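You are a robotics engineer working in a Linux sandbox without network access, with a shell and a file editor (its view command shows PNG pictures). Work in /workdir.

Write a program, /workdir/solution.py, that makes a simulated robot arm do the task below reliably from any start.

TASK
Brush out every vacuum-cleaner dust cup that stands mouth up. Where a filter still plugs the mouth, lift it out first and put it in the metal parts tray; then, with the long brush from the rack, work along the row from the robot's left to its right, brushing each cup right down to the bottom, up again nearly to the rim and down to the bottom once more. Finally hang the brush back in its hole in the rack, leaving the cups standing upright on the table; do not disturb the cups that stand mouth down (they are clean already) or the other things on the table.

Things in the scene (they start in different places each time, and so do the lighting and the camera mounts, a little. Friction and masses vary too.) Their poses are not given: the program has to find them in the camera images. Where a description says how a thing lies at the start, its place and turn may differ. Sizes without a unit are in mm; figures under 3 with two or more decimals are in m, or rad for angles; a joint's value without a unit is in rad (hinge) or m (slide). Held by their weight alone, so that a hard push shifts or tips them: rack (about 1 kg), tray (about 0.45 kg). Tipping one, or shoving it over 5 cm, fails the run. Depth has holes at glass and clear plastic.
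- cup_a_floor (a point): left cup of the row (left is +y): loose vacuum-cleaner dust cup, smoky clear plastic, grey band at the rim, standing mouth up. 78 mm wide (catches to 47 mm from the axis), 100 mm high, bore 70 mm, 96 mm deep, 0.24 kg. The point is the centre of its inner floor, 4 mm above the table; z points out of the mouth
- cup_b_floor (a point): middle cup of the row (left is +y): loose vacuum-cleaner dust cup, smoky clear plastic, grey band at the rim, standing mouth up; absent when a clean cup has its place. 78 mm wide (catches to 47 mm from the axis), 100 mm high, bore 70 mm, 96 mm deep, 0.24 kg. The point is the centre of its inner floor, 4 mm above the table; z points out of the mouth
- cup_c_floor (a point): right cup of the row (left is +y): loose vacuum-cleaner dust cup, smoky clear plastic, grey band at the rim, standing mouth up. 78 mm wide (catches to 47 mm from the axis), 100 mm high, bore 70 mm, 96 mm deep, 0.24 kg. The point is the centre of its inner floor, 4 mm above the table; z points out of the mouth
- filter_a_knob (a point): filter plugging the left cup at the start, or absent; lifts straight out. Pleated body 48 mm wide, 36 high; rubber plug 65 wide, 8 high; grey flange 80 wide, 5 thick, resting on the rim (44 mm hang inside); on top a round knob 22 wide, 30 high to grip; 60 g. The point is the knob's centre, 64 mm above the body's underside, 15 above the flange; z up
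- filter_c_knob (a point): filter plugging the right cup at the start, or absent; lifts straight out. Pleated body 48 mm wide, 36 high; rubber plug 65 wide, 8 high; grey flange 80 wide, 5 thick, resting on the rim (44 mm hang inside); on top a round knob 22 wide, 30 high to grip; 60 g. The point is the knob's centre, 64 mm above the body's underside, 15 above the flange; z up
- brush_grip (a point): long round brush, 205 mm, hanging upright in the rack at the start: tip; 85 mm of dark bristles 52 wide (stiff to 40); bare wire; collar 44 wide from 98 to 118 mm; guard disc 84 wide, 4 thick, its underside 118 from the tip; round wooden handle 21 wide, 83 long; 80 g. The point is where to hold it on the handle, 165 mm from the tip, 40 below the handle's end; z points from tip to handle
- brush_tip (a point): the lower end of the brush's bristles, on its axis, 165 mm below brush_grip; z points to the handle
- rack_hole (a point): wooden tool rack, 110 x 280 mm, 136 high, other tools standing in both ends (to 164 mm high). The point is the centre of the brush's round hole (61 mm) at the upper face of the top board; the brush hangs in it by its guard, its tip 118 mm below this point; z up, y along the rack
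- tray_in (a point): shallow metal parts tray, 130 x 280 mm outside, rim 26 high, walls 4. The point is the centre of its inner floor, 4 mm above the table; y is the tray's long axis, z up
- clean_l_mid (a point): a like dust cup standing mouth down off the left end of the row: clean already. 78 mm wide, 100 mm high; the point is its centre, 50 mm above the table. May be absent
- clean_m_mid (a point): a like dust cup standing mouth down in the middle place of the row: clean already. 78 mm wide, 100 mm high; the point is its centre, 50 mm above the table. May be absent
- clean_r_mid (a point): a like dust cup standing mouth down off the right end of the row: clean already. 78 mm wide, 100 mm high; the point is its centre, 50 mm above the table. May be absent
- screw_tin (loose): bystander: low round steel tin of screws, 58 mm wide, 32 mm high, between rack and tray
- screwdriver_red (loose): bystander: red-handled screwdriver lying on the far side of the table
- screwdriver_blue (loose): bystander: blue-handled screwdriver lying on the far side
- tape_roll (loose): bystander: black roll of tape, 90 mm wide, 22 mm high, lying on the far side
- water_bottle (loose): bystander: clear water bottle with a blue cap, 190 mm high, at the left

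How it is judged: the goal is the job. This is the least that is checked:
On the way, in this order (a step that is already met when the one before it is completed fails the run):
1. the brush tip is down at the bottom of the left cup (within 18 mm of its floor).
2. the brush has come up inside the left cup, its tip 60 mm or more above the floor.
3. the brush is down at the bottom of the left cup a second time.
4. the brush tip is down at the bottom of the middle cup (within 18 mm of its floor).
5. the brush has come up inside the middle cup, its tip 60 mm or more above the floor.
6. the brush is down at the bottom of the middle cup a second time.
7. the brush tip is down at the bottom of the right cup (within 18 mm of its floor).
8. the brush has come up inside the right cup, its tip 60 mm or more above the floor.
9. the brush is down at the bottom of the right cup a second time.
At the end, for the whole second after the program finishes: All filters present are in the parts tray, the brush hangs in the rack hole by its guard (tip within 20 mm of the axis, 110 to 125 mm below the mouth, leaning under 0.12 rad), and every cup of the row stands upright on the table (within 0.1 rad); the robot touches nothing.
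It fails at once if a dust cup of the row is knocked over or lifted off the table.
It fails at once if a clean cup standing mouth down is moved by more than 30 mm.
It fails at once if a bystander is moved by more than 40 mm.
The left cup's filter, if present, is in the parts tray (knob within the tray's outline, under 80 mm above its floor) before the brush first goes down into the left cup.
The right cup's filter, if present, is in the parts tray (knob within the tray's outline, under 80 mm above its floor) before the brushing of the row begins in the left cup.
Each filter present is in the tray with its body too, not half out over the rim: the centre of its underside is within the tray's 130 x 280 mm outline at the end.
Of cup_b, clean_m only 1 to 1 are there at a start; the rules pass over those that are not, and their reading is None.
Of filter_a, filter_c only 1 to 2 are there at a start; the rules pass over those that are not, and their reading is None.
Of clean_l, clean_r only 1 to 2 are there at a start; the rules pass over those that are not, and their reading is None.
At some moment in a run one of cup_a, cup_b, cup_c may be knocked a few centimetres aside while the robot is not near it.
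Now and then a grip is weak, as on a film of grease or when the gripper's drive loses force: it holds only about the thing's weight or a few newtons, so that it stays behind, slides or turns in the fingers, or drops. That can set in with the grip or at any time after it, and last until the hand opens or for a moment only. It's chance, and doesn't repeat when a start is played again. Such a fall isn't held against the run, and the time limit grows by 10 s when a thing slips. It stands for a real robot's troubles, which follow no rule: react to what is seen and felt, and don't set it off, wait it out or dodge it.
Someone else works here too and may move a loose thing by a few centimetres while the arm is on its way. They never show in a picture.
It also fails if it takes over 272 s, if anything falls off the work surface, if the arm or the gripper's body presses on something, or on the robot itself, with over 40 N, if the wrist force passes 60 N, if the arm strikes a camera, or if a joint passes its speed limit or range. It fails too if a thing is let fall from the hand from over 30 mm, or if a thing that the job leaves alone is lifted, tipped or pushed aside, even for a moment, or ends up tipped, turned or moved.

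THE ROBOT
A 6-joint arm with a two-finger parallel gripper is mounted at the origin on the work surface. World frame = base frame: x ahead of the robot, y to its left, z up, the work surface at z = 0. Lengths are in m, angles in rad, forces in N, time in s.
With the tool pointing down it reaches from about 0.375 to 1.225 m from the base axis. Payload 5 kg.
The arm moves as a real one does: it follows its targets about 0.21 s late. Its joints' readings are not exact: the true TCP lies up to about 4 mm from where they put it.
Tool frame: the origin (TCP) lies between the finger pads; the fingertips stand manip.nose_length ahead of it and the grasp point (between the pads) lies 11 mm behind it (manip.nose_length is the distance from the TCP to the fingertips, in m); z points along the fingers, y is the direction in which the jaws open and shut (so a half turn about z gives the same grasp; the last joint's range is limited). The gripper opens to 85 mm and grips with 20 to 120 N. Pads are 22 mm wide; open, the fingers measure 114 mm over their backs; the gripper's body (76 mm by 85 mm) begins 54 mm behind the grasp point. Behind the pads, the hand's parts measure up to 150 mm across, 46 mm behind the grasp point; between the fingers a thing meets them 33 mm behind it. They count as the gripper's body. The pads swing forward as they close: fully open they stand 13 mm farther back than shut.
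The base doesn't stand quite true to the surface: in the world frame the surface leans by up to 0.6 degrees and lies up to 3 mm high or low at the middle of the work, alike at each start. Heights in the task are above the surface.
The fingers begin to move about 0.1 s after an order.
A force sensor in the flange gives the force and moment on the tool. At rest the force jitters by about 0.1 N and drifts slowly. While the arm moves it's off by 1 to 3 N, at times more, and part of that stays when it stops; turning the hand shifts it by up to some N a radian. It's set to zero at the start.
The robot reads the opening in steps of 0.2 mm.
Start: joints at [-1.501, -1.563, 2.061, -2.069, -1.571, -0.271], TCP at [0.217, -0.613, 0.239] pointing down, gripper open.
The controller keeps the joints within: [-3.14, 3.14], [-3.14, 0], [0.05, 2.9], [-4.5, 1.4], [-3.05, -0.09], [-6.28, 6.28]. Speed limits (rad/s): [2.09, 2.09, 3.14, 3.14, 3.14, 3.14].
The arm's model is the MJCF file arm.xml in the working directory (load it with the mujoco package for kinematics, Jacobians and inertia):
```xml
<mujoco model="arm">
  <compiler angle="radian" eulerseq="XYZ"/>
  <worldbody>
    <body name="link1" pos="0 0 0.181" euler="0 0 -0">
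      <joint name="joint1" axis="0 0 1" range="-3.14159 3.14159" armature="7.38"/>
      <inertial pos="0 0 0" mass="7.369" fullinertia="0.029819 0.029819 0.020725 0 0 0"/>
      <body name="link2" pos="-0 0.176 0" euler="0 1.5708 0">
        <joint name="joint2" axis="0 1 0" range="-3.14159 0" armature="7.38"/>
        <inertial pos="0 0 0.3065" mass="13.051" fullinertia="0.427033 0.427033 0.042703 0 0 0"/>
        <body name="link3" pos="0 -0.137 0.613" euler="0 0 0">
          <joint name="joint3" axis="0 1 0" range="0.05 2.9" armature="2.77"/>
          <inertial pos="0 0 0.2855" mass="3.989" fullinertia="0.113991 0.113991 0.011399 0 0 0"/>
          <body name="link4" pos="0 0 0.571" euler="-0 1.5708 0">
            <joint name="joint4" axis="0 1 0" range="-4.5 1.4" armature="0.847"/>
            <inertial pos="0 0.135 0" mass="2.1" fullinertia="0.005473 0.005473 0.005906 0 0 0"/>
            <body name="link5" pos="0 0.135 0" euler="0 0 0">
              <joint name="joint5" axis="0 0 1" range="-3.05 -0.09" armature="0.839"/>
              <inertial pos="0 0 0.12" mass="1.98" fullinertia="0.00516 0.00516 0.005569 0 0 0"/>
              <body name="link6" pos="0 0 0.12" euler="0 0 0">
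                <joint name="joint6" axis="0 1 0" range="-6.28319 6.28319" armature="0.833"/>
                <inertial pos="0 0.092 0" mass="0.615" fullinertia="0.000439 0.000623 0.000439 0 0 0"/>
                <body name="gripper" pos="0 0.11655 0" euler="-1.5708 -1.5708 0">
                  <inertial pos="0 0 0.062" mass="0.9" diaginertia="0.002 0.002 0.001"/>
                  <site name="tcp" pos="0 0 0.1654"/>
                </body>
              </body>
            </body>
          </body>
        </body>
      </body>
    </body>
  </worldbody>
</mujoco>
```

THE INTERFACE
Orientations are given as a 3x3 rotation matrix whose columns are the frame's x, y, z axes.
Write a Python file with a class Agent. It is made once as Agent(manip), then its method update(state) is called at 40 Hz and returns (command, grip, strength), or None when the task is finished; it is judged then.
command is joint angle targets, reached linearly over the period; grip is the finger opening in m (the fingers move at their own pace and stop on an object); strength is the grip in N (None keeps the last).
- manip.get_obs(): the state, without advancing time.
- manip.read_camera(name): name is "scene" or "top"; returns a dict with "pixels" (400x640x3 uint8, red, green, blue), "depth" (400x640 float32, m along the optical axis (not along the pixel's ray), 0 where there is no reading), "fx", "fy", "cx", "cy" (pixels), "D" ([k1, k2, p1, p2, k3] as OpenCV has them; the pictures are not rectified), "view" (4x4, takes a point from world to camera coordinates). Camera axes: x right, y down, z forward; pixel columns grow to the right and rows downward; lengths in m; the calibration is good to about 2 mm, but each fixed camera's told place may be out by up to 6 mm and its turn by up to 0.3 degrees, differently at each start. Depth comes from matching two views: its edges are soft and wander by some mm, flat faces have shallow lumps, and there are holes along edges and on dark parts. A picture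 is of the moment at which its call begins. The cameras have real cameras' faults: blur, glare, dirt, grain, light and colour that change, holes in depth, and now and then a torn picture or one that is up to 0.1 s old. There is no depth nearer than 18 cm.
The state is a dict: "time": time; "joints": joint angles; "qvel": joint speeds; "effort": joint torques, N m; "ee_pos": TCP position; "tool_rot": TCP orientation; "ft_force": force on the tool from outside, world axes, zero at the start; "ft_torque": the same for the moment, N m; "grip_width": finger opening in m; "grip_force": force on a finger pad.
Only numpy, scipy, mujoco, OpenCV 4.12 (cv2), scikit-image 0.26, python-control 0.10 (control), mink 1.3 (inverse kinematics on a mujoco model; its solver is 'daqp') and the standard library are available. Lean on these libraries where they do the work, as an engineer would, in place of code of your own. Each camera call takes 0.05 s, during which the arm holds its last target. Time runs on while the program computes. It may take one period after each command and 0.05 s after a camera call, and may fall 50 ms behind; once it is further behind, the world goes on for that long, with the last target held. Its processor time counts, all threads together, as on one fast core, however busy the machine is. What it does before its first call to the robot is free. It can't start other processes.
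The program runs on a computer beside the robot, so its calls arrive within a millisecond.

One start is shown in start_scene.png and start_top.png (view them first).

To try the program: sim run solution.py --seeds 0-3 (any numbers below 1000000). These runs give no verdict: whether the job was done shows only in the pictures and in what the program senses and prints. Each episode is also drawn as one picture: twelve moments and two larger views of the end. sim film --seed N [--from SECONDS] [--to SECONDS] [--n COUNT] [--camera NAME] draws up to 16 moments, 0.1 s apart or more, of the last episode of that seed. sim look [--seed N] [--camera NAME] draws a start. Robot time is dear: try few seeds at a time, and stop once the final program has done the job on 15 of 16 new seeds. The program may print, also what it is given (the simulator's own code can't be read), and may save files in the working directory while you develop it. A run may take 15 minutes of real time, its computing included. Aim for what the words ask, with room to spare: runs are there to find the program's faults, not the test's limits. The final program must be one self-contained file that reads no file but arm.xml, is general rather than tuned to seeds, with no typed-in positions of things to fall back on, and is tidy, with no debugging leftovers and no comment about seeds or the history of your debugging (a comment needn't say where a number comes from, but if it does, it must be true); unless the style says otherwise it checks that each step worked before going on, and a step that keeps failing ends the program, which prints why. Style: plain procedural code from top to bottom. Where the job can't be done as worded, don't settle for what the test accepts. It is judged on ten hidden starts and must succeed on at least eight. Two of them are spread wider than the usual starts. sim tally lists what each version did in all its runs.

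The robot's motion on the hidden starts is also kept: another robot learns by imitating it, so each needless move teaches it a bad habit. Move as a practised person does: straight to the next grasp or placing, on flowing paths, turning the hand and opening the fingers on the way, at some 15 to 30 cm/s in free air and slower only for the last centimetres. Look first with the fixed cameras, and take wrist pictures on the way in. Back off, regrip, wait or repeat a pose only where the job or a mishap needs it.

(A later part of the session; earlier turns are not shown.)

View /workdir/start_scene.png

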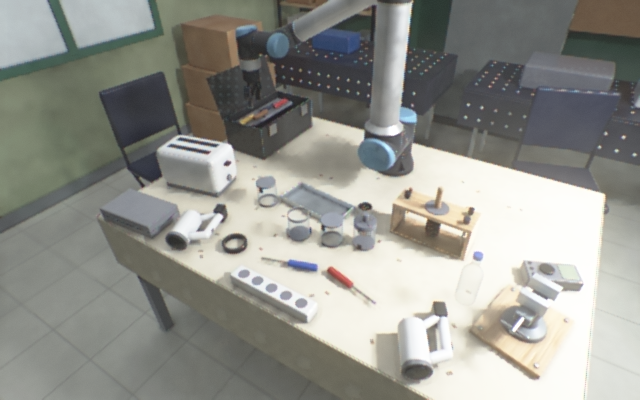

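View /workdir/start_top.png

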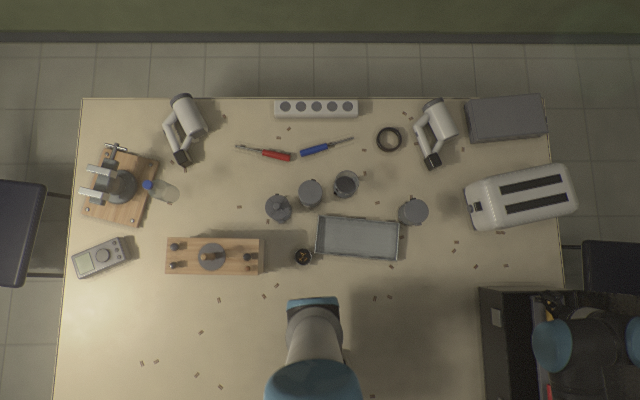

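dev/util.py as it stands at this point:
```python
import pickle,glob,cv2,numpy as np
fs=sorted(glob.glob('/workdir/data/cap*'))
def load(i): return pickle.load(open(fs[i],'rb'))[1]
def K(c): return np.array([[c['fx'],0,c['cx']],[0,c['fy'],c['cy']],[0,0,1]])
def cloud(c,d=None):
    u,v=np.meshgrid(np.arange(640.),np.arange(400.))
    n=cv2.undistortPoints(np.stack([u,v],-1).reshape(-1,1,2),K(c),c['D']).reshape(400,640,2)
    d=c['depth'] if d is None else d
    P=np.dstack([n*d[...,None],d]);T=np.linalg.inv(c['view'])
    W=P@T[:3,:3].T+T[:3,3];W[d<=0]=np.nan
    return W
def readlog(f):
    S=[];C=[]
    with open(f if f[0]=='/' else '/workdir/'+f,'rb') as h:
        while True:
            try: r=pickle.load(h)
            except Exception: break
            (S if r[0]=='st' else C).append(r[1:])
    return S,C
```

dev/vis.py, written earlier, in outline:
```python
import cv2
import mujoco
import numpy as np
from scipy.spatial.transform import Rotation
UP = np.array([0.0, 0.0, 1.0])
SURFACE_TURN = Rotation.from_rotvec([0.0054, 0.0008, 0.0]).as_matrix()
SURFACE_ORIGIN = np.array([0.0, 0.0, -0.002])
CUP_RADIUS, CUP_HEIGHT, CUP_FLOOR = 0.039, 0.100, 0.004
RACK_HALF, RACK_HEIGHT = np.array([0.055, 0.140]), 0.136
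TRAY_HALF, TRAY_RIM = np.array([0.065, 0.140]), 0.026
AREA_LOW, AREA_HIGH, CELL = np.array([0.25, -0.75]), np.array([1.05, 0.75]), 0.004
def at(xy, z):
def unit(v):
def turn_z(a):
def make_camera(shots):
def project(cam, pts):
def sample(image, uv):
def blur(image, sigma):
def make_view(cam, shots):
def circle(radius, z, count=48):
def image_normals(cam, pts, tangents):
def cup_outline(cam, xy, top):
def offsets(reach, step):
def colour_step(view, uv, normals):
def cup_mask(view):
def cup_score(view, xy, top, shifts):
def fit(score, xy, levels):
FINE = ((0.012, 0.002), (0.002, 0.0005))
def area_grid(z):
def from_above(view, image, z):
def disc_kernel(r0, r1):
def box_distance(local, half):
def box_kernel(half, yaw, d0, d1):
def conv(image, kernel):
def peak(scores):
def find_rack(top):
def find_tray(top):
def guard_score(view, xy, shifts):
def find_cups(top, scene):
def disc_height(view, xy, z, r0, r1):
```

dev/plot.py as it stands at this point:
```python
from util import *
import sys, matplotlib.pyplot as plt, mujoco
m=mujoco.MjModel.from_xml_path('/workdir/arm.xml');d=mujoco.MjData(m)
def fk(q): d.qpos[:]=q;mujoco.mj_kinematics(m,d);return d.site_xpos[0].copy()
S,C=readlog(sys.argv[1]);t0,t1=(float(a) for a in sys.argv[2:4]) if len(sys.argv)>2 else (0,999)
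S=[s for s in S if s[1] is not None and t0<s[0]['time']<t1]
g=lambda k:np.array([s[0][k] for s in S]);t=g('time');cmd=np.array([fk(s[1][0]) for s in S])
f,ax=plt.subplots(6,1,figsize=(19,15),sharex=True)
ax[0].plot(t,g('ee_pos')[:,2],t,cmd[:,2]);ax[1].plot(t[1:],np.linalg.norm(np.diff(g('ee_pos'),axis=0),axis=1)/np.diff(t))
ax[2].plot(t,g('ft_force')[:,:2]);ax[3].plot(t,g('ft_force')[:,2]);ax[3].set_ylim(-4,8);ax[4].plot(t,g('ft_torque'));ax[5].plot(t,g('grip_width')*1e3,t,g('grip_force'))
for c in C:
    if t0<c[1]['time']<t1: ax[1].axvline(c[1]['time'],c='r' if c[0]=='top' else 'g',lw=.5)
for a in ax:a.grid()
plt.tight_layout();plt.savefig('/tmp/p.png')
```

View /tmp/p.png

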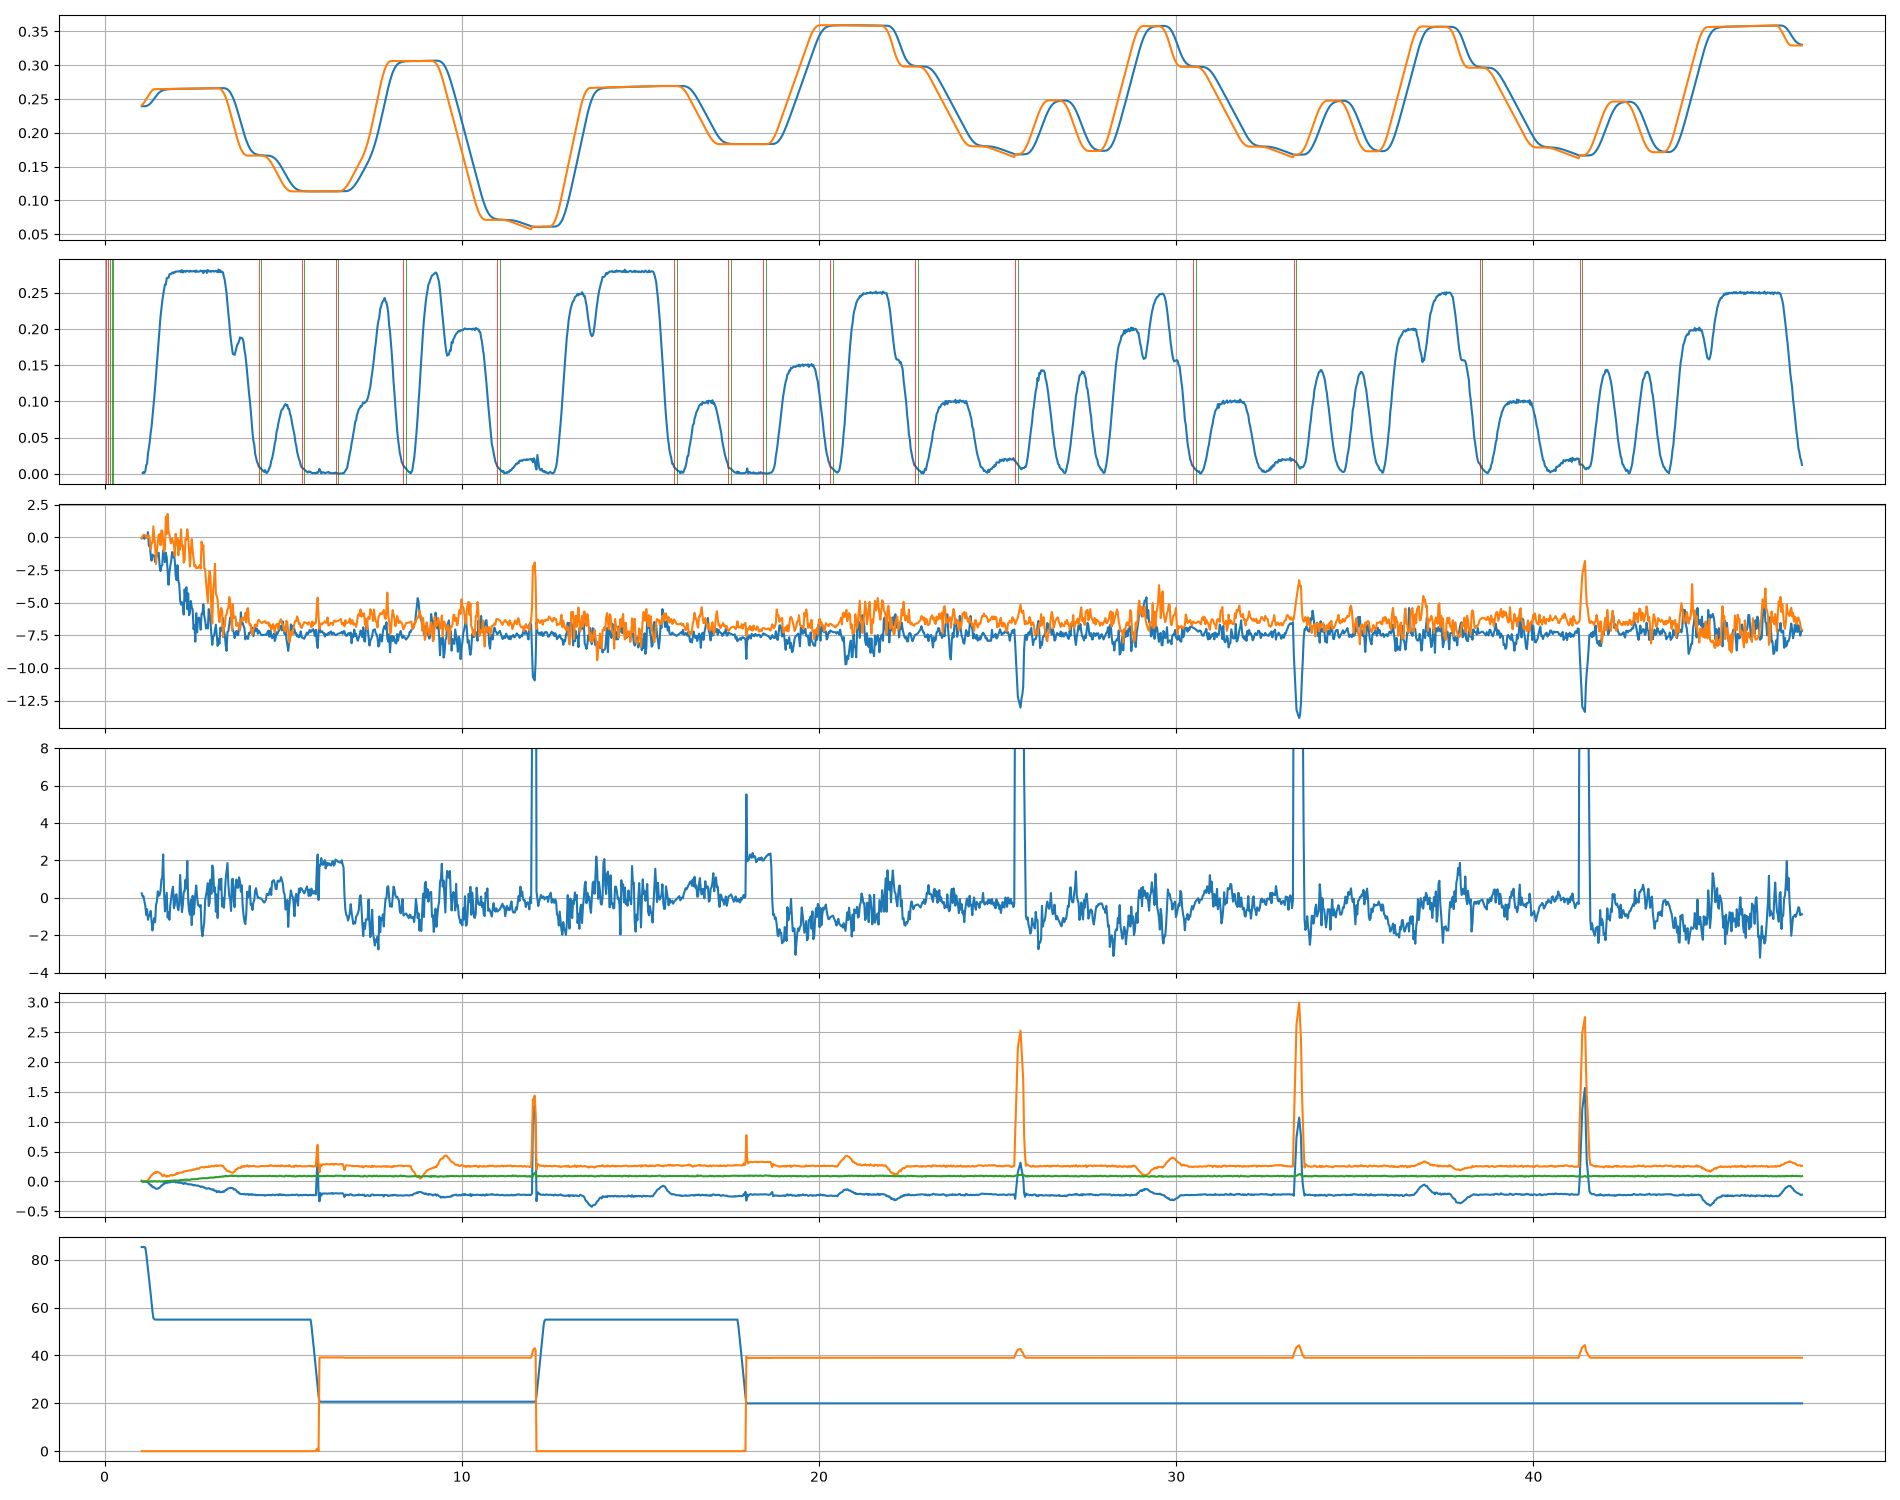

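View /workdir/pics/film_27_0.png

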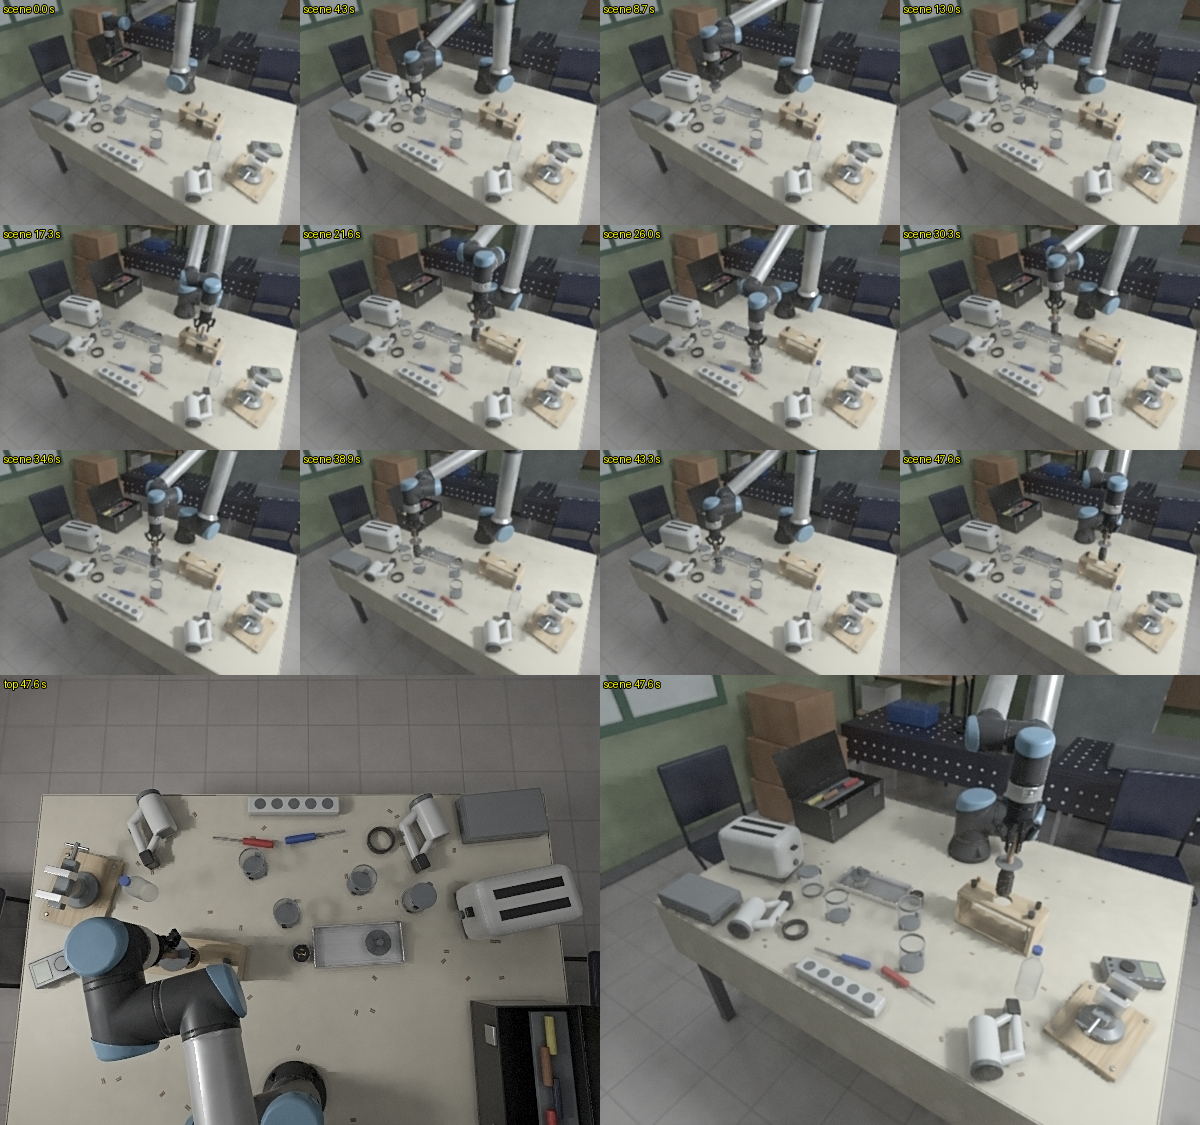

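```bash
cd /workdir/dev; cat > crops.py <<'E'
from util import *
import sys
from vis import make_camera,project,SURFACE_ORIGIN
S,C=readlog(sys.argv[1]);name=sys.argv[2];t0,t1=(float(a) for a in sys.argv[3:5]) if len(sys.argv)>3 else (1,999)
cam=make_camera([c[2] for c in C if c[0]==name][:3]);ims=[]
for n,st,c in C:
    if n!=name or not t0<st['time']<t1: continue
    u,v=project(cam,st['ee_pos']-[0,0,.07]).astype(int);u=np.clip(u,50,590);v=np.clip(v,60,340)
    a=cv2.resize(c['pixels'][v-60:v+60,u-40:u+40,::-1],None,fx=4,fy=4,interpolation=cv2.INTER_CUBIC)
    z=cloud(c)[v-60:v+60,u-40:u+40,2]
    b=cv2.applyColorMap(np.clip((np.nan_to_num(z)+.02)/.4*255,0,255).astype(np.uint8),cv2.COLORMAP_TURBO);b[np.isnan(z)]=255
    cv2.putText(a,f"{st['time']:.1f}",(5,20),0,.7,(0,0,255),2)
    ims.append(np.vstack([a,cv2.resize(b,None,fx=4,fy=4,interpolation=cv2.INTER_NEAREST)]))
if len(ims)>12: ims=[ims[i] for i in np.linspace(0,len(ims)-1,12).astype(int)]
while len(ims)%6: ims.append(ims[0]*0)
cv2.imwrite(f'/tmp/{name}.png',np.vstack([np.hstack(ims[i:i+6]) for i in range(0,len(ims),6)]))
E
for n in top scene; do python crops.py logs/1799214281.854_257.pkl $n 1 34; done; python plot.py logs/1799214281.854_257.pkl 24.5 26.5
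```

View /tmp/scene.png

View /tmp/top.png

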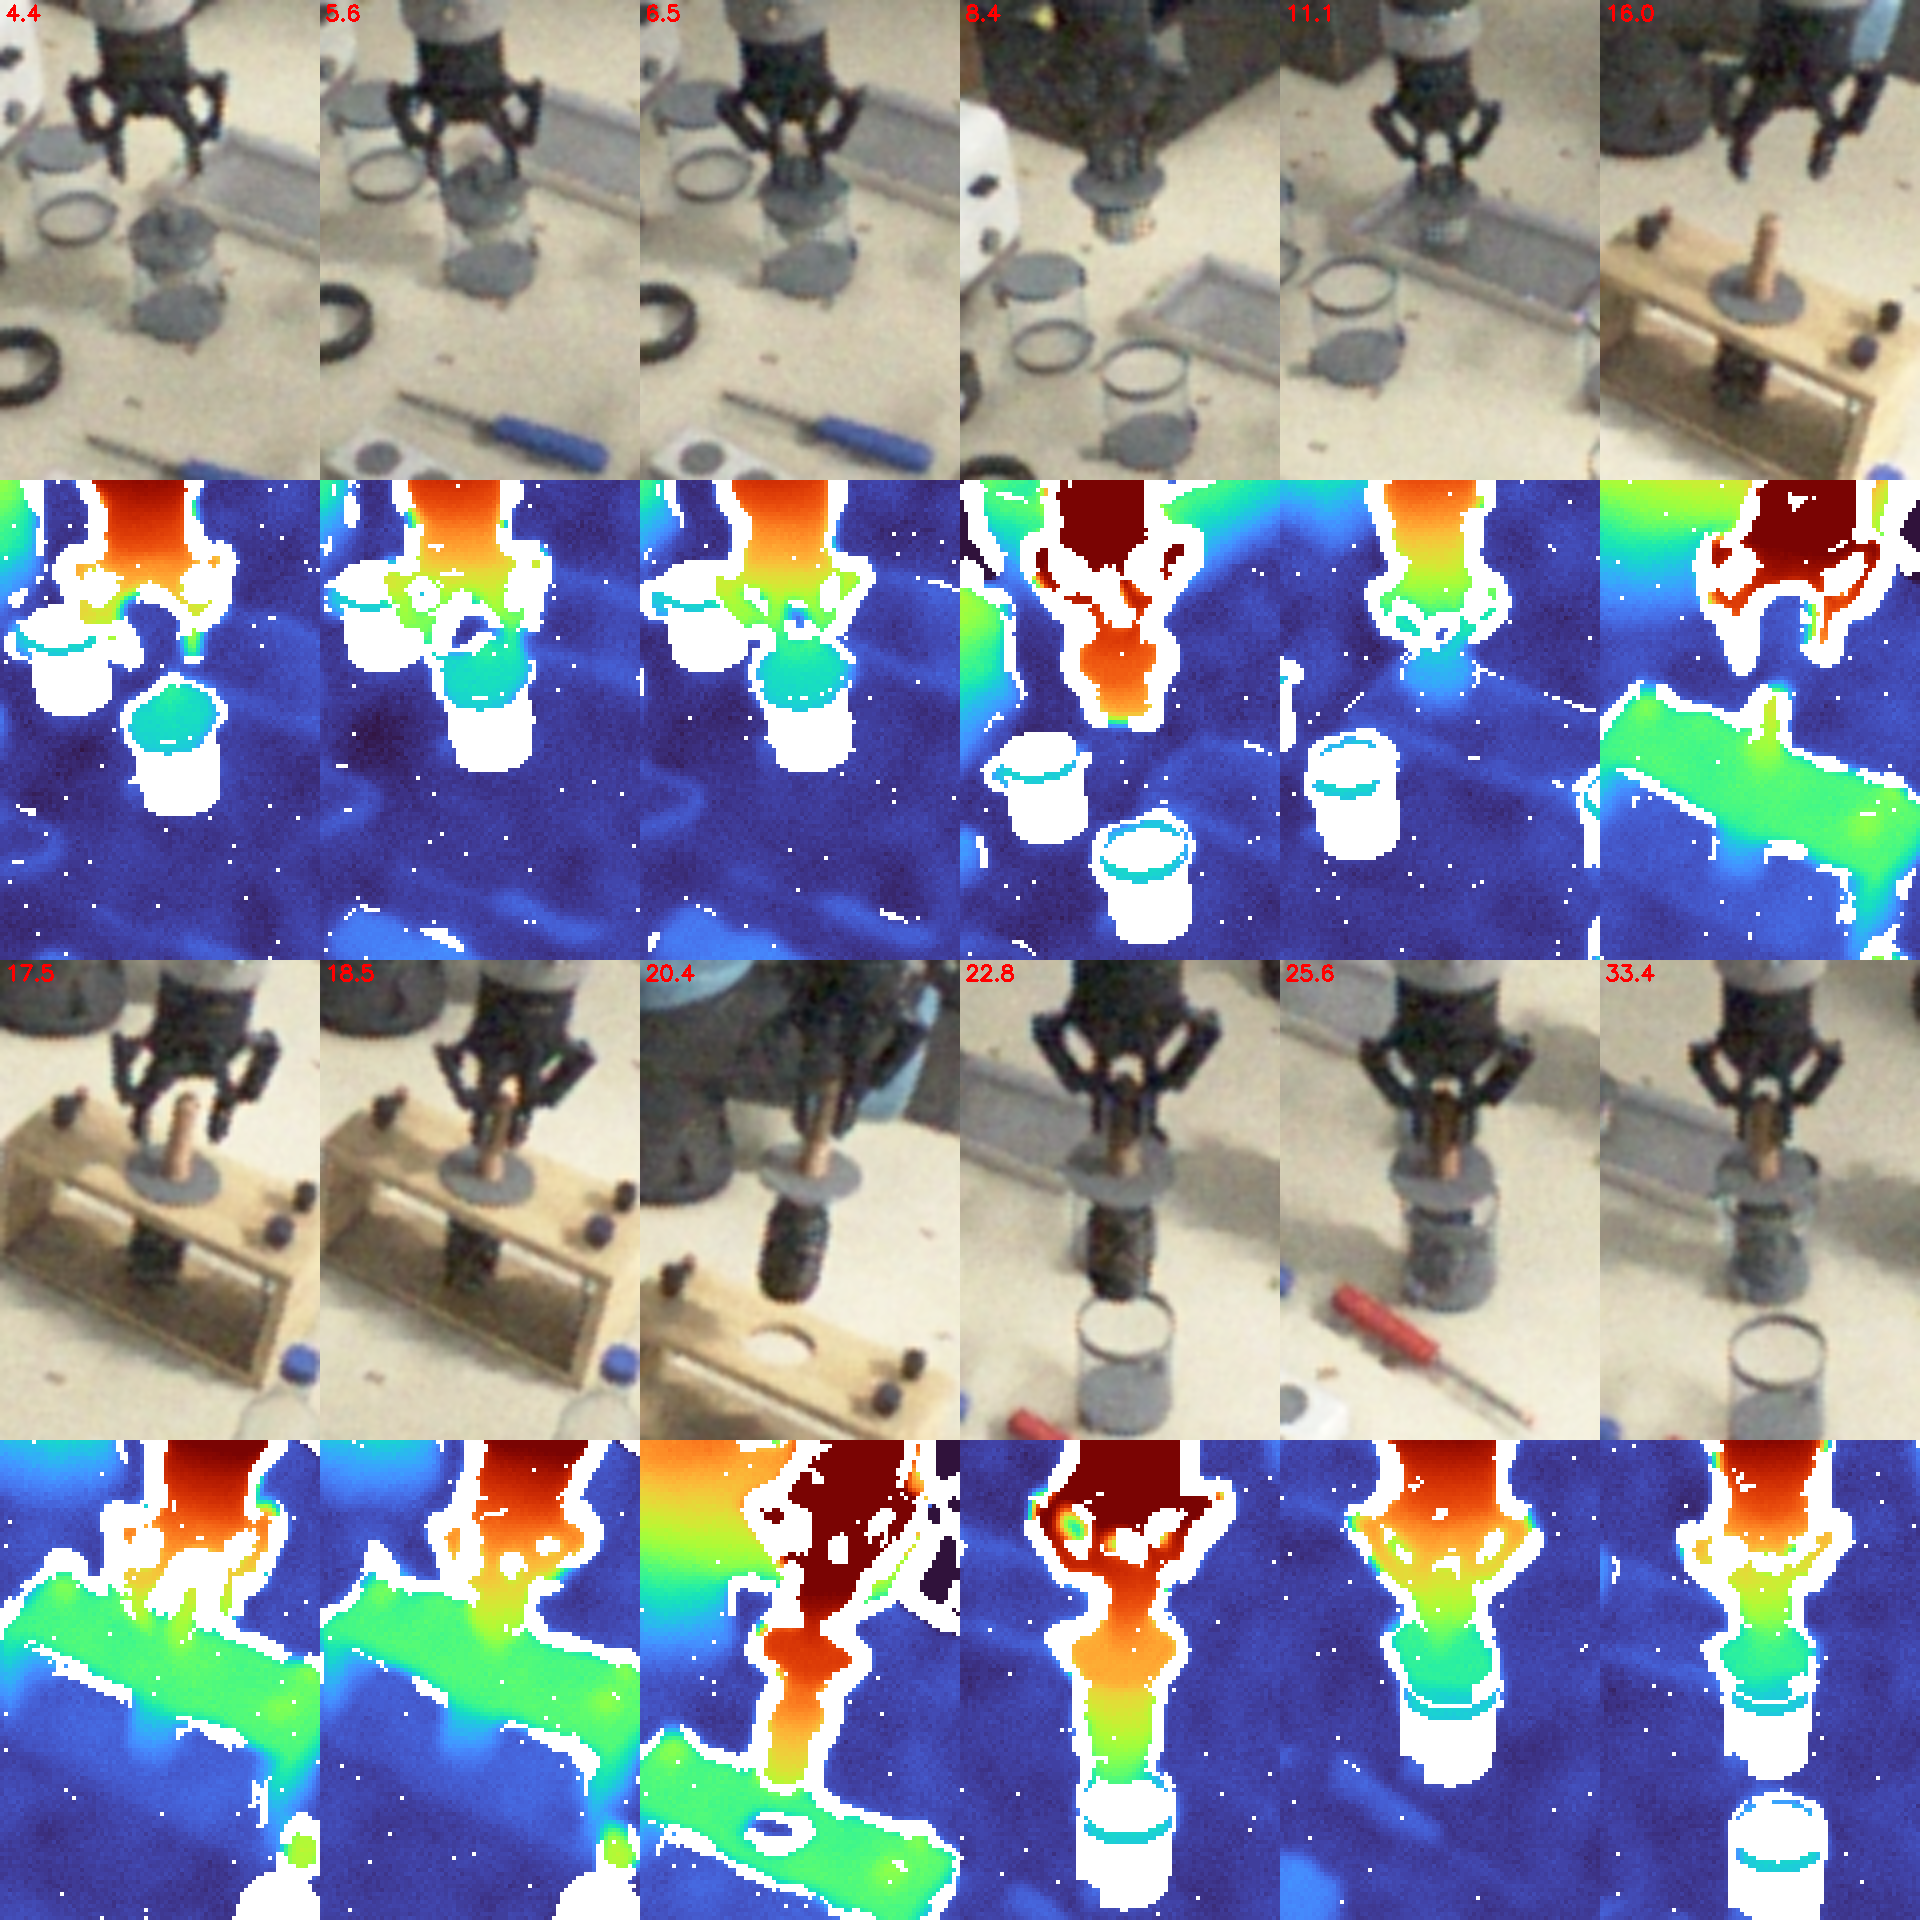

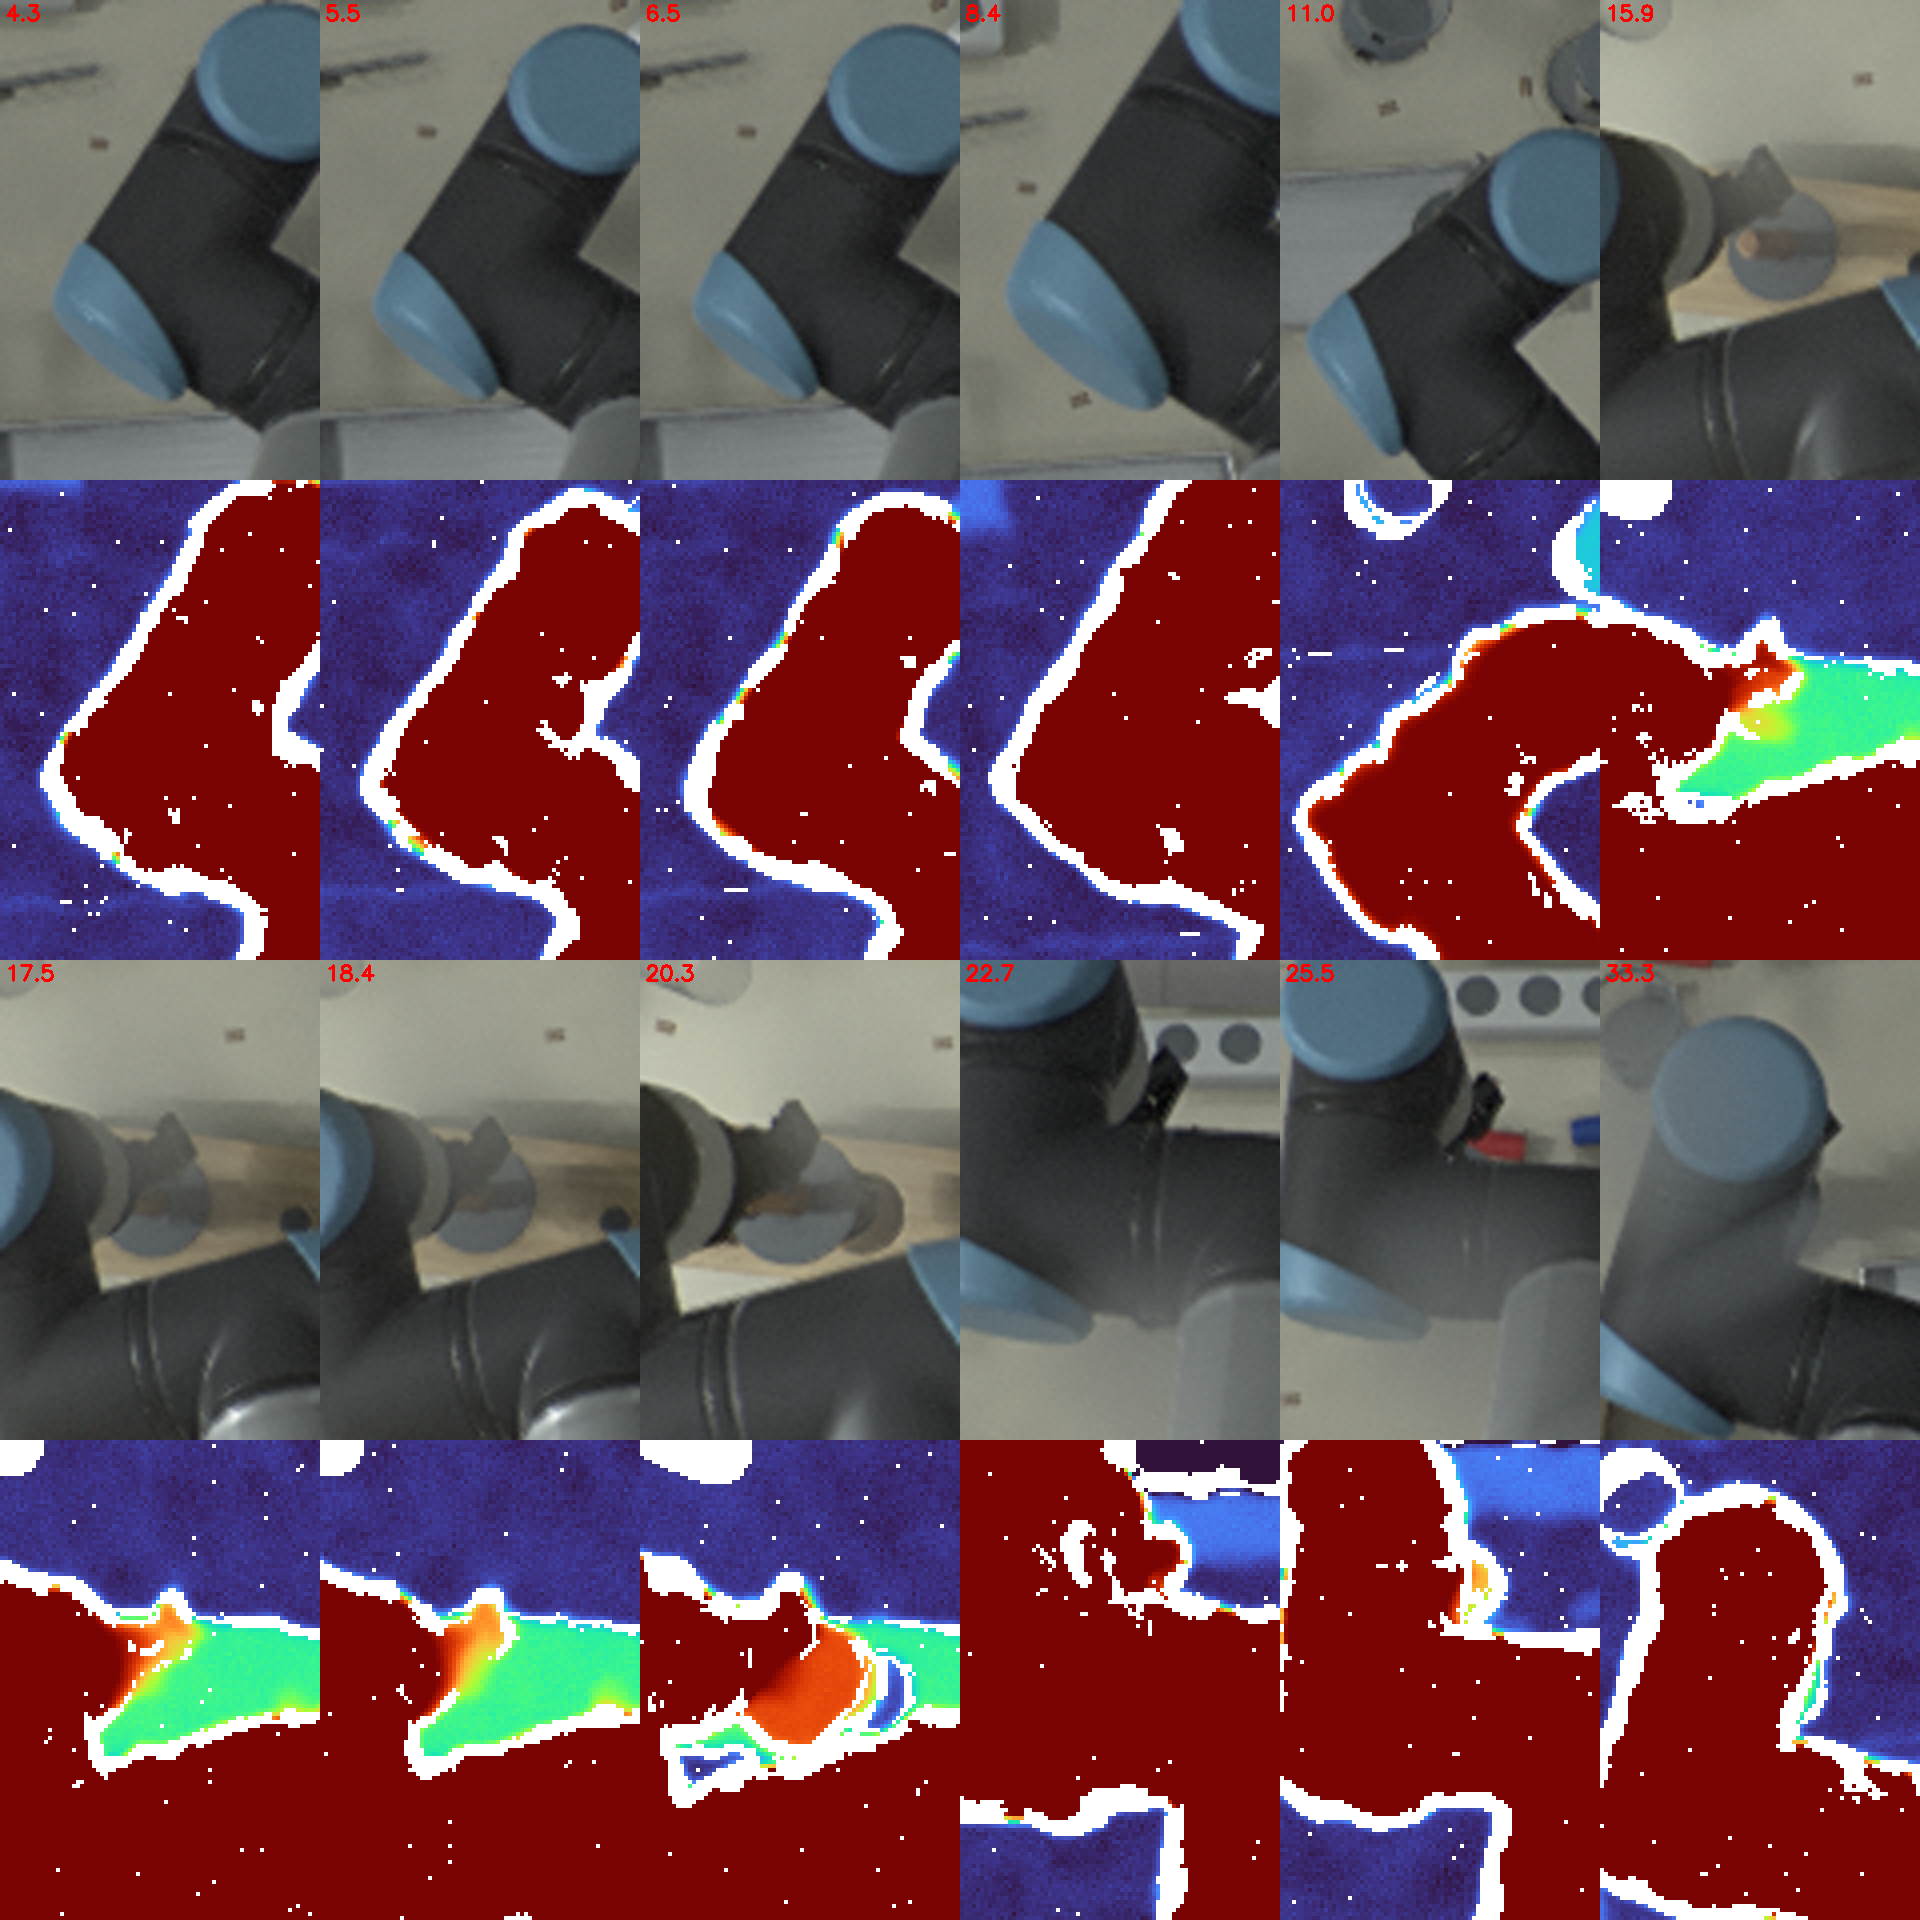

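```bash
cd /workdir/dev; cat > t5.py <<'E'
from util import *
from vis import *
import itertools
np.set_printoptions(precision=1,suppress=True,linewidth=200)
data=[]
for f in sorted(glob.glob('/workdir/logs/*')):
    S,C=readlog(f);cam=make_camera([c[2] for c in C if c[0]=='top'][:3]);run=[]
    for n,st,c in C:
        if n=='top' and st['time']>1:
            v=make_view(cam,[c]);p=SURFACE_TURN.T@(st['ee_pos']-SURFACE_ORIGIN);run.append((v,p,st['time']))
    data.append(run)
    print([round(1e3*float(disc_height(v,p[:2],p[2]+.34,.003,.02)-p[2])) for v,p,t in run])
    for s in S:
        if abs(s[0]['time']-12.9)<.015: print(s[0]['ee_pos']*1e3)
def sc(v,p,r,z0,z1):
    cam=v['cam']
    def f(xy,s):
        ring,al=circle(r,0);near=ring[:,:2]@(cam['pos'][:2]-xy)>r*r
        pts=ring+at(xy,p[2])+np.where(near,z0,z1)[:,None]*UP
        st=colour_step(v,project(cam,pts+s[:,None]),image_normals(cam,pts,al))
        return np.tanh((st[...,0]-st[...,2])/.3).mean(1)
    return fit(f,p[:2],((.014,.002),(.002,.0005)))
res=[]
for r,z0,z1 in itertools.product((.044,.046,.048,.05),(.315,.325,.335,.345),(.325,.335,.345)):
    if z1<z0: continue
    o=[[(*(lambda a:(*(a[0]-p[:2]),a[1]))(sc(v,p,r,z0,z1)),) for v,p,t in run] for run in data]
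    res.append((np.mean([np.mean(x,0)[2] for x in o]),r,z0,z1,np.mean([np.std(x,0)[:2] for x in o],0)*1e3,o))
res.sort(key=lambda a:-a[0])
for a in res[:10]:print(a[:5])
for run,o in zip(data,res[0][5]):
    for (v,p,t),x in zip(run,o): print(round(t,1),p*1e3,np.array(x)*1e3)
    print()
E
python t5.py
```

View /tmp/p.png

```text
[337, 336, 335, 335, 337, 336, 336, 336, 335, 336, 336, 336, 336, 336, 335]
[ 364.3 -184.8  190.7]
[337, 337, 336, 336, 336, 338, 336, 336, 337, 337, 337, 337, 337, 337, 337]
[ 448.8 -253.3   82.1]
[334, 333, 332, 332, 335, 334, 334, 332, 333, 335, 333, 333, 332, 333, 333]
[542.1 356.6  71.7]
(np.float64(0.7170162975788116), 0.046, 0.325, 0.325, array([1.2, 2.7]))
(np.float64(0.7145311421818202), 0.044, 0.345, 0.345, array([3.6, 7.5]))
(np.float64(0.7086365077230665), 0.044, 0.325, 0.335, array([1.8, 4.1]))
(np.float64(0.6980316433641646), 0.044, 0.335, 0.345, array([3.2, 6.6]))
(np.float64(0.6979238582981958), 0.044, 0.315, 0.325, array([1.1, 2. ]))
(np.float64(0.6976724094814725), 0.044, 0.335, 0.335, array([2.2, 4.7]))
(np.float64(0.6913638982507918), 0.046, 0.335, 0.335, array([2.3, 5.1]))
(np.float64(0.6648987352848054), 0.046, 0.315, 0.325, array([1.2, 1.8]))
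(np.float64(0.6617135425408681), 0.044, 0.325, 0.325, array([1.2, 2.4]))
(np.float64(0.6576470898257362), 0.044, 0.315, 0.335, array([1.8, 3.2]))
5.8 [647.4 289.5 170.8] [  0.5  -5.  730.5]
7.0 [647.4 289.5 117.8] [  1.   -4.5 735.6]
8.0 [647.6 289.5 117.2] [  1.   -4.5 712.9]
9.9 [647.6 289.5 309. ] [  0.5  -5.  685.6]
13.8 [ 363.7 -183.2   75.9] [ -0.5   4.  721.5]
18.1 [609.9 -80.5 170.9] [ -2.   0. 782.]
19.3 [610.  -80.5 117.9] [ -2.    0.  821.7]
20.3 [610.1 -80.5 117.1] [ -2.    0.  811.7]
22.2 [610.1 -80.5 309.1] [ -2.5  -1.  764.2]
25.3 [ 352.2 -292.6   75.9] [ -0.5   5.  800.1]
30.1 [495.3 190.2 270. ] [  0.   -3.5 695.6]
31.6 [495.4 191.  184.9] [  0.5  -3.  744.6]
32.5 [495.6 191.  184.2] [  0.   -3.  759.9]
34.4 [495.5 191.  359. ] [  0.   -3.  674.6]
36.2 [647.3 289.4 300.8] [  1.5  -5.  704. ]

4.3 [ 643.9 -208.5  170.9] [  0.5   0.  783.8]
5.5 [ 643.9 -208.5  117.8] [  0.5   0.5 790.1]
6.5 [ 644.1 -208.6  117.2] [  0.5   0.5 793.1]
8.4 [ 644.1 -208.5  309. ] [  1.5   0.  750.1]
11.0 [ 448.8 -252.8   75.8] [  1.5   3.5 811. ]
15.9 [411.1 296.7 270. ] [  4.   -2.  613.3]
17.5 [410.9 297.5 184.9] [  4.   -2.  632.6]
18.4 [411.2 297.6 184.2] [  4.   -2.  636.6]
20.3 [411.  297.5 359. ] [  4.  -1. 545.]
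22.7 [703.3 129.5 300.8] [  3.   -3.  709.2]
25.5 [703.5 129.5 170. ] [  2.5  -3.  759.7]
30.5 [543.5  24.1 300.8] [  2.   -0.5 492. ]
33.3 [543.5  24.  170. ] [  2.   -1.  501.1]
38.5 [ 643.9 -208.4  300.9] [  1.5   0.  757.2]
41.3 [ 644.1 -208.6  170.2] [  0.5   0.  782.3]

5.3 [691.   94.5 170.8] [ -8.   -0.5 603.9]
6.5 [690.9  94.5 117.8] [ -8.   -0.5 647.5]
7.4 [691.1  94.5 117.1] [ -8.   -0.5 649.8]
9.3 [691.1  94.5 309. ] [ -8.5   0.  626.4]
12.3 [541.9 357.   75.9] [ -5.   -3.5 735.2]
17.5 [ 526.5 -133.   170.9] [ -7.    4.5 773. ]
18.7 [ 526.5 -133.   117.8] [ -7.    4.5 774.6]
19.6 [ 526.6 -133.1  117.2] [ -7.5   4.5 778.9]
21.5 [ 526.6 -133.   309. ] [ -7.   4. 743.]
24.8 [541.9 247.   75.7] [ -6.   -2.5 727.1]
29.4 [ 391.9 -159.7  270.1] [ -5.5   6.  753. ]
30.9 [ 391.5 -160.4  184.9] [ -5.5   6.  791.9]
31.8 [ 391.6 -160.6  184.2] [ -5.5   6.5 793.2]
33.7 [ 391.5 -160.5  359. ] [ -5.5   6.  732.7]
36.3 [690.9  94.5 300.8] [ -8.    0.  633.7]
```

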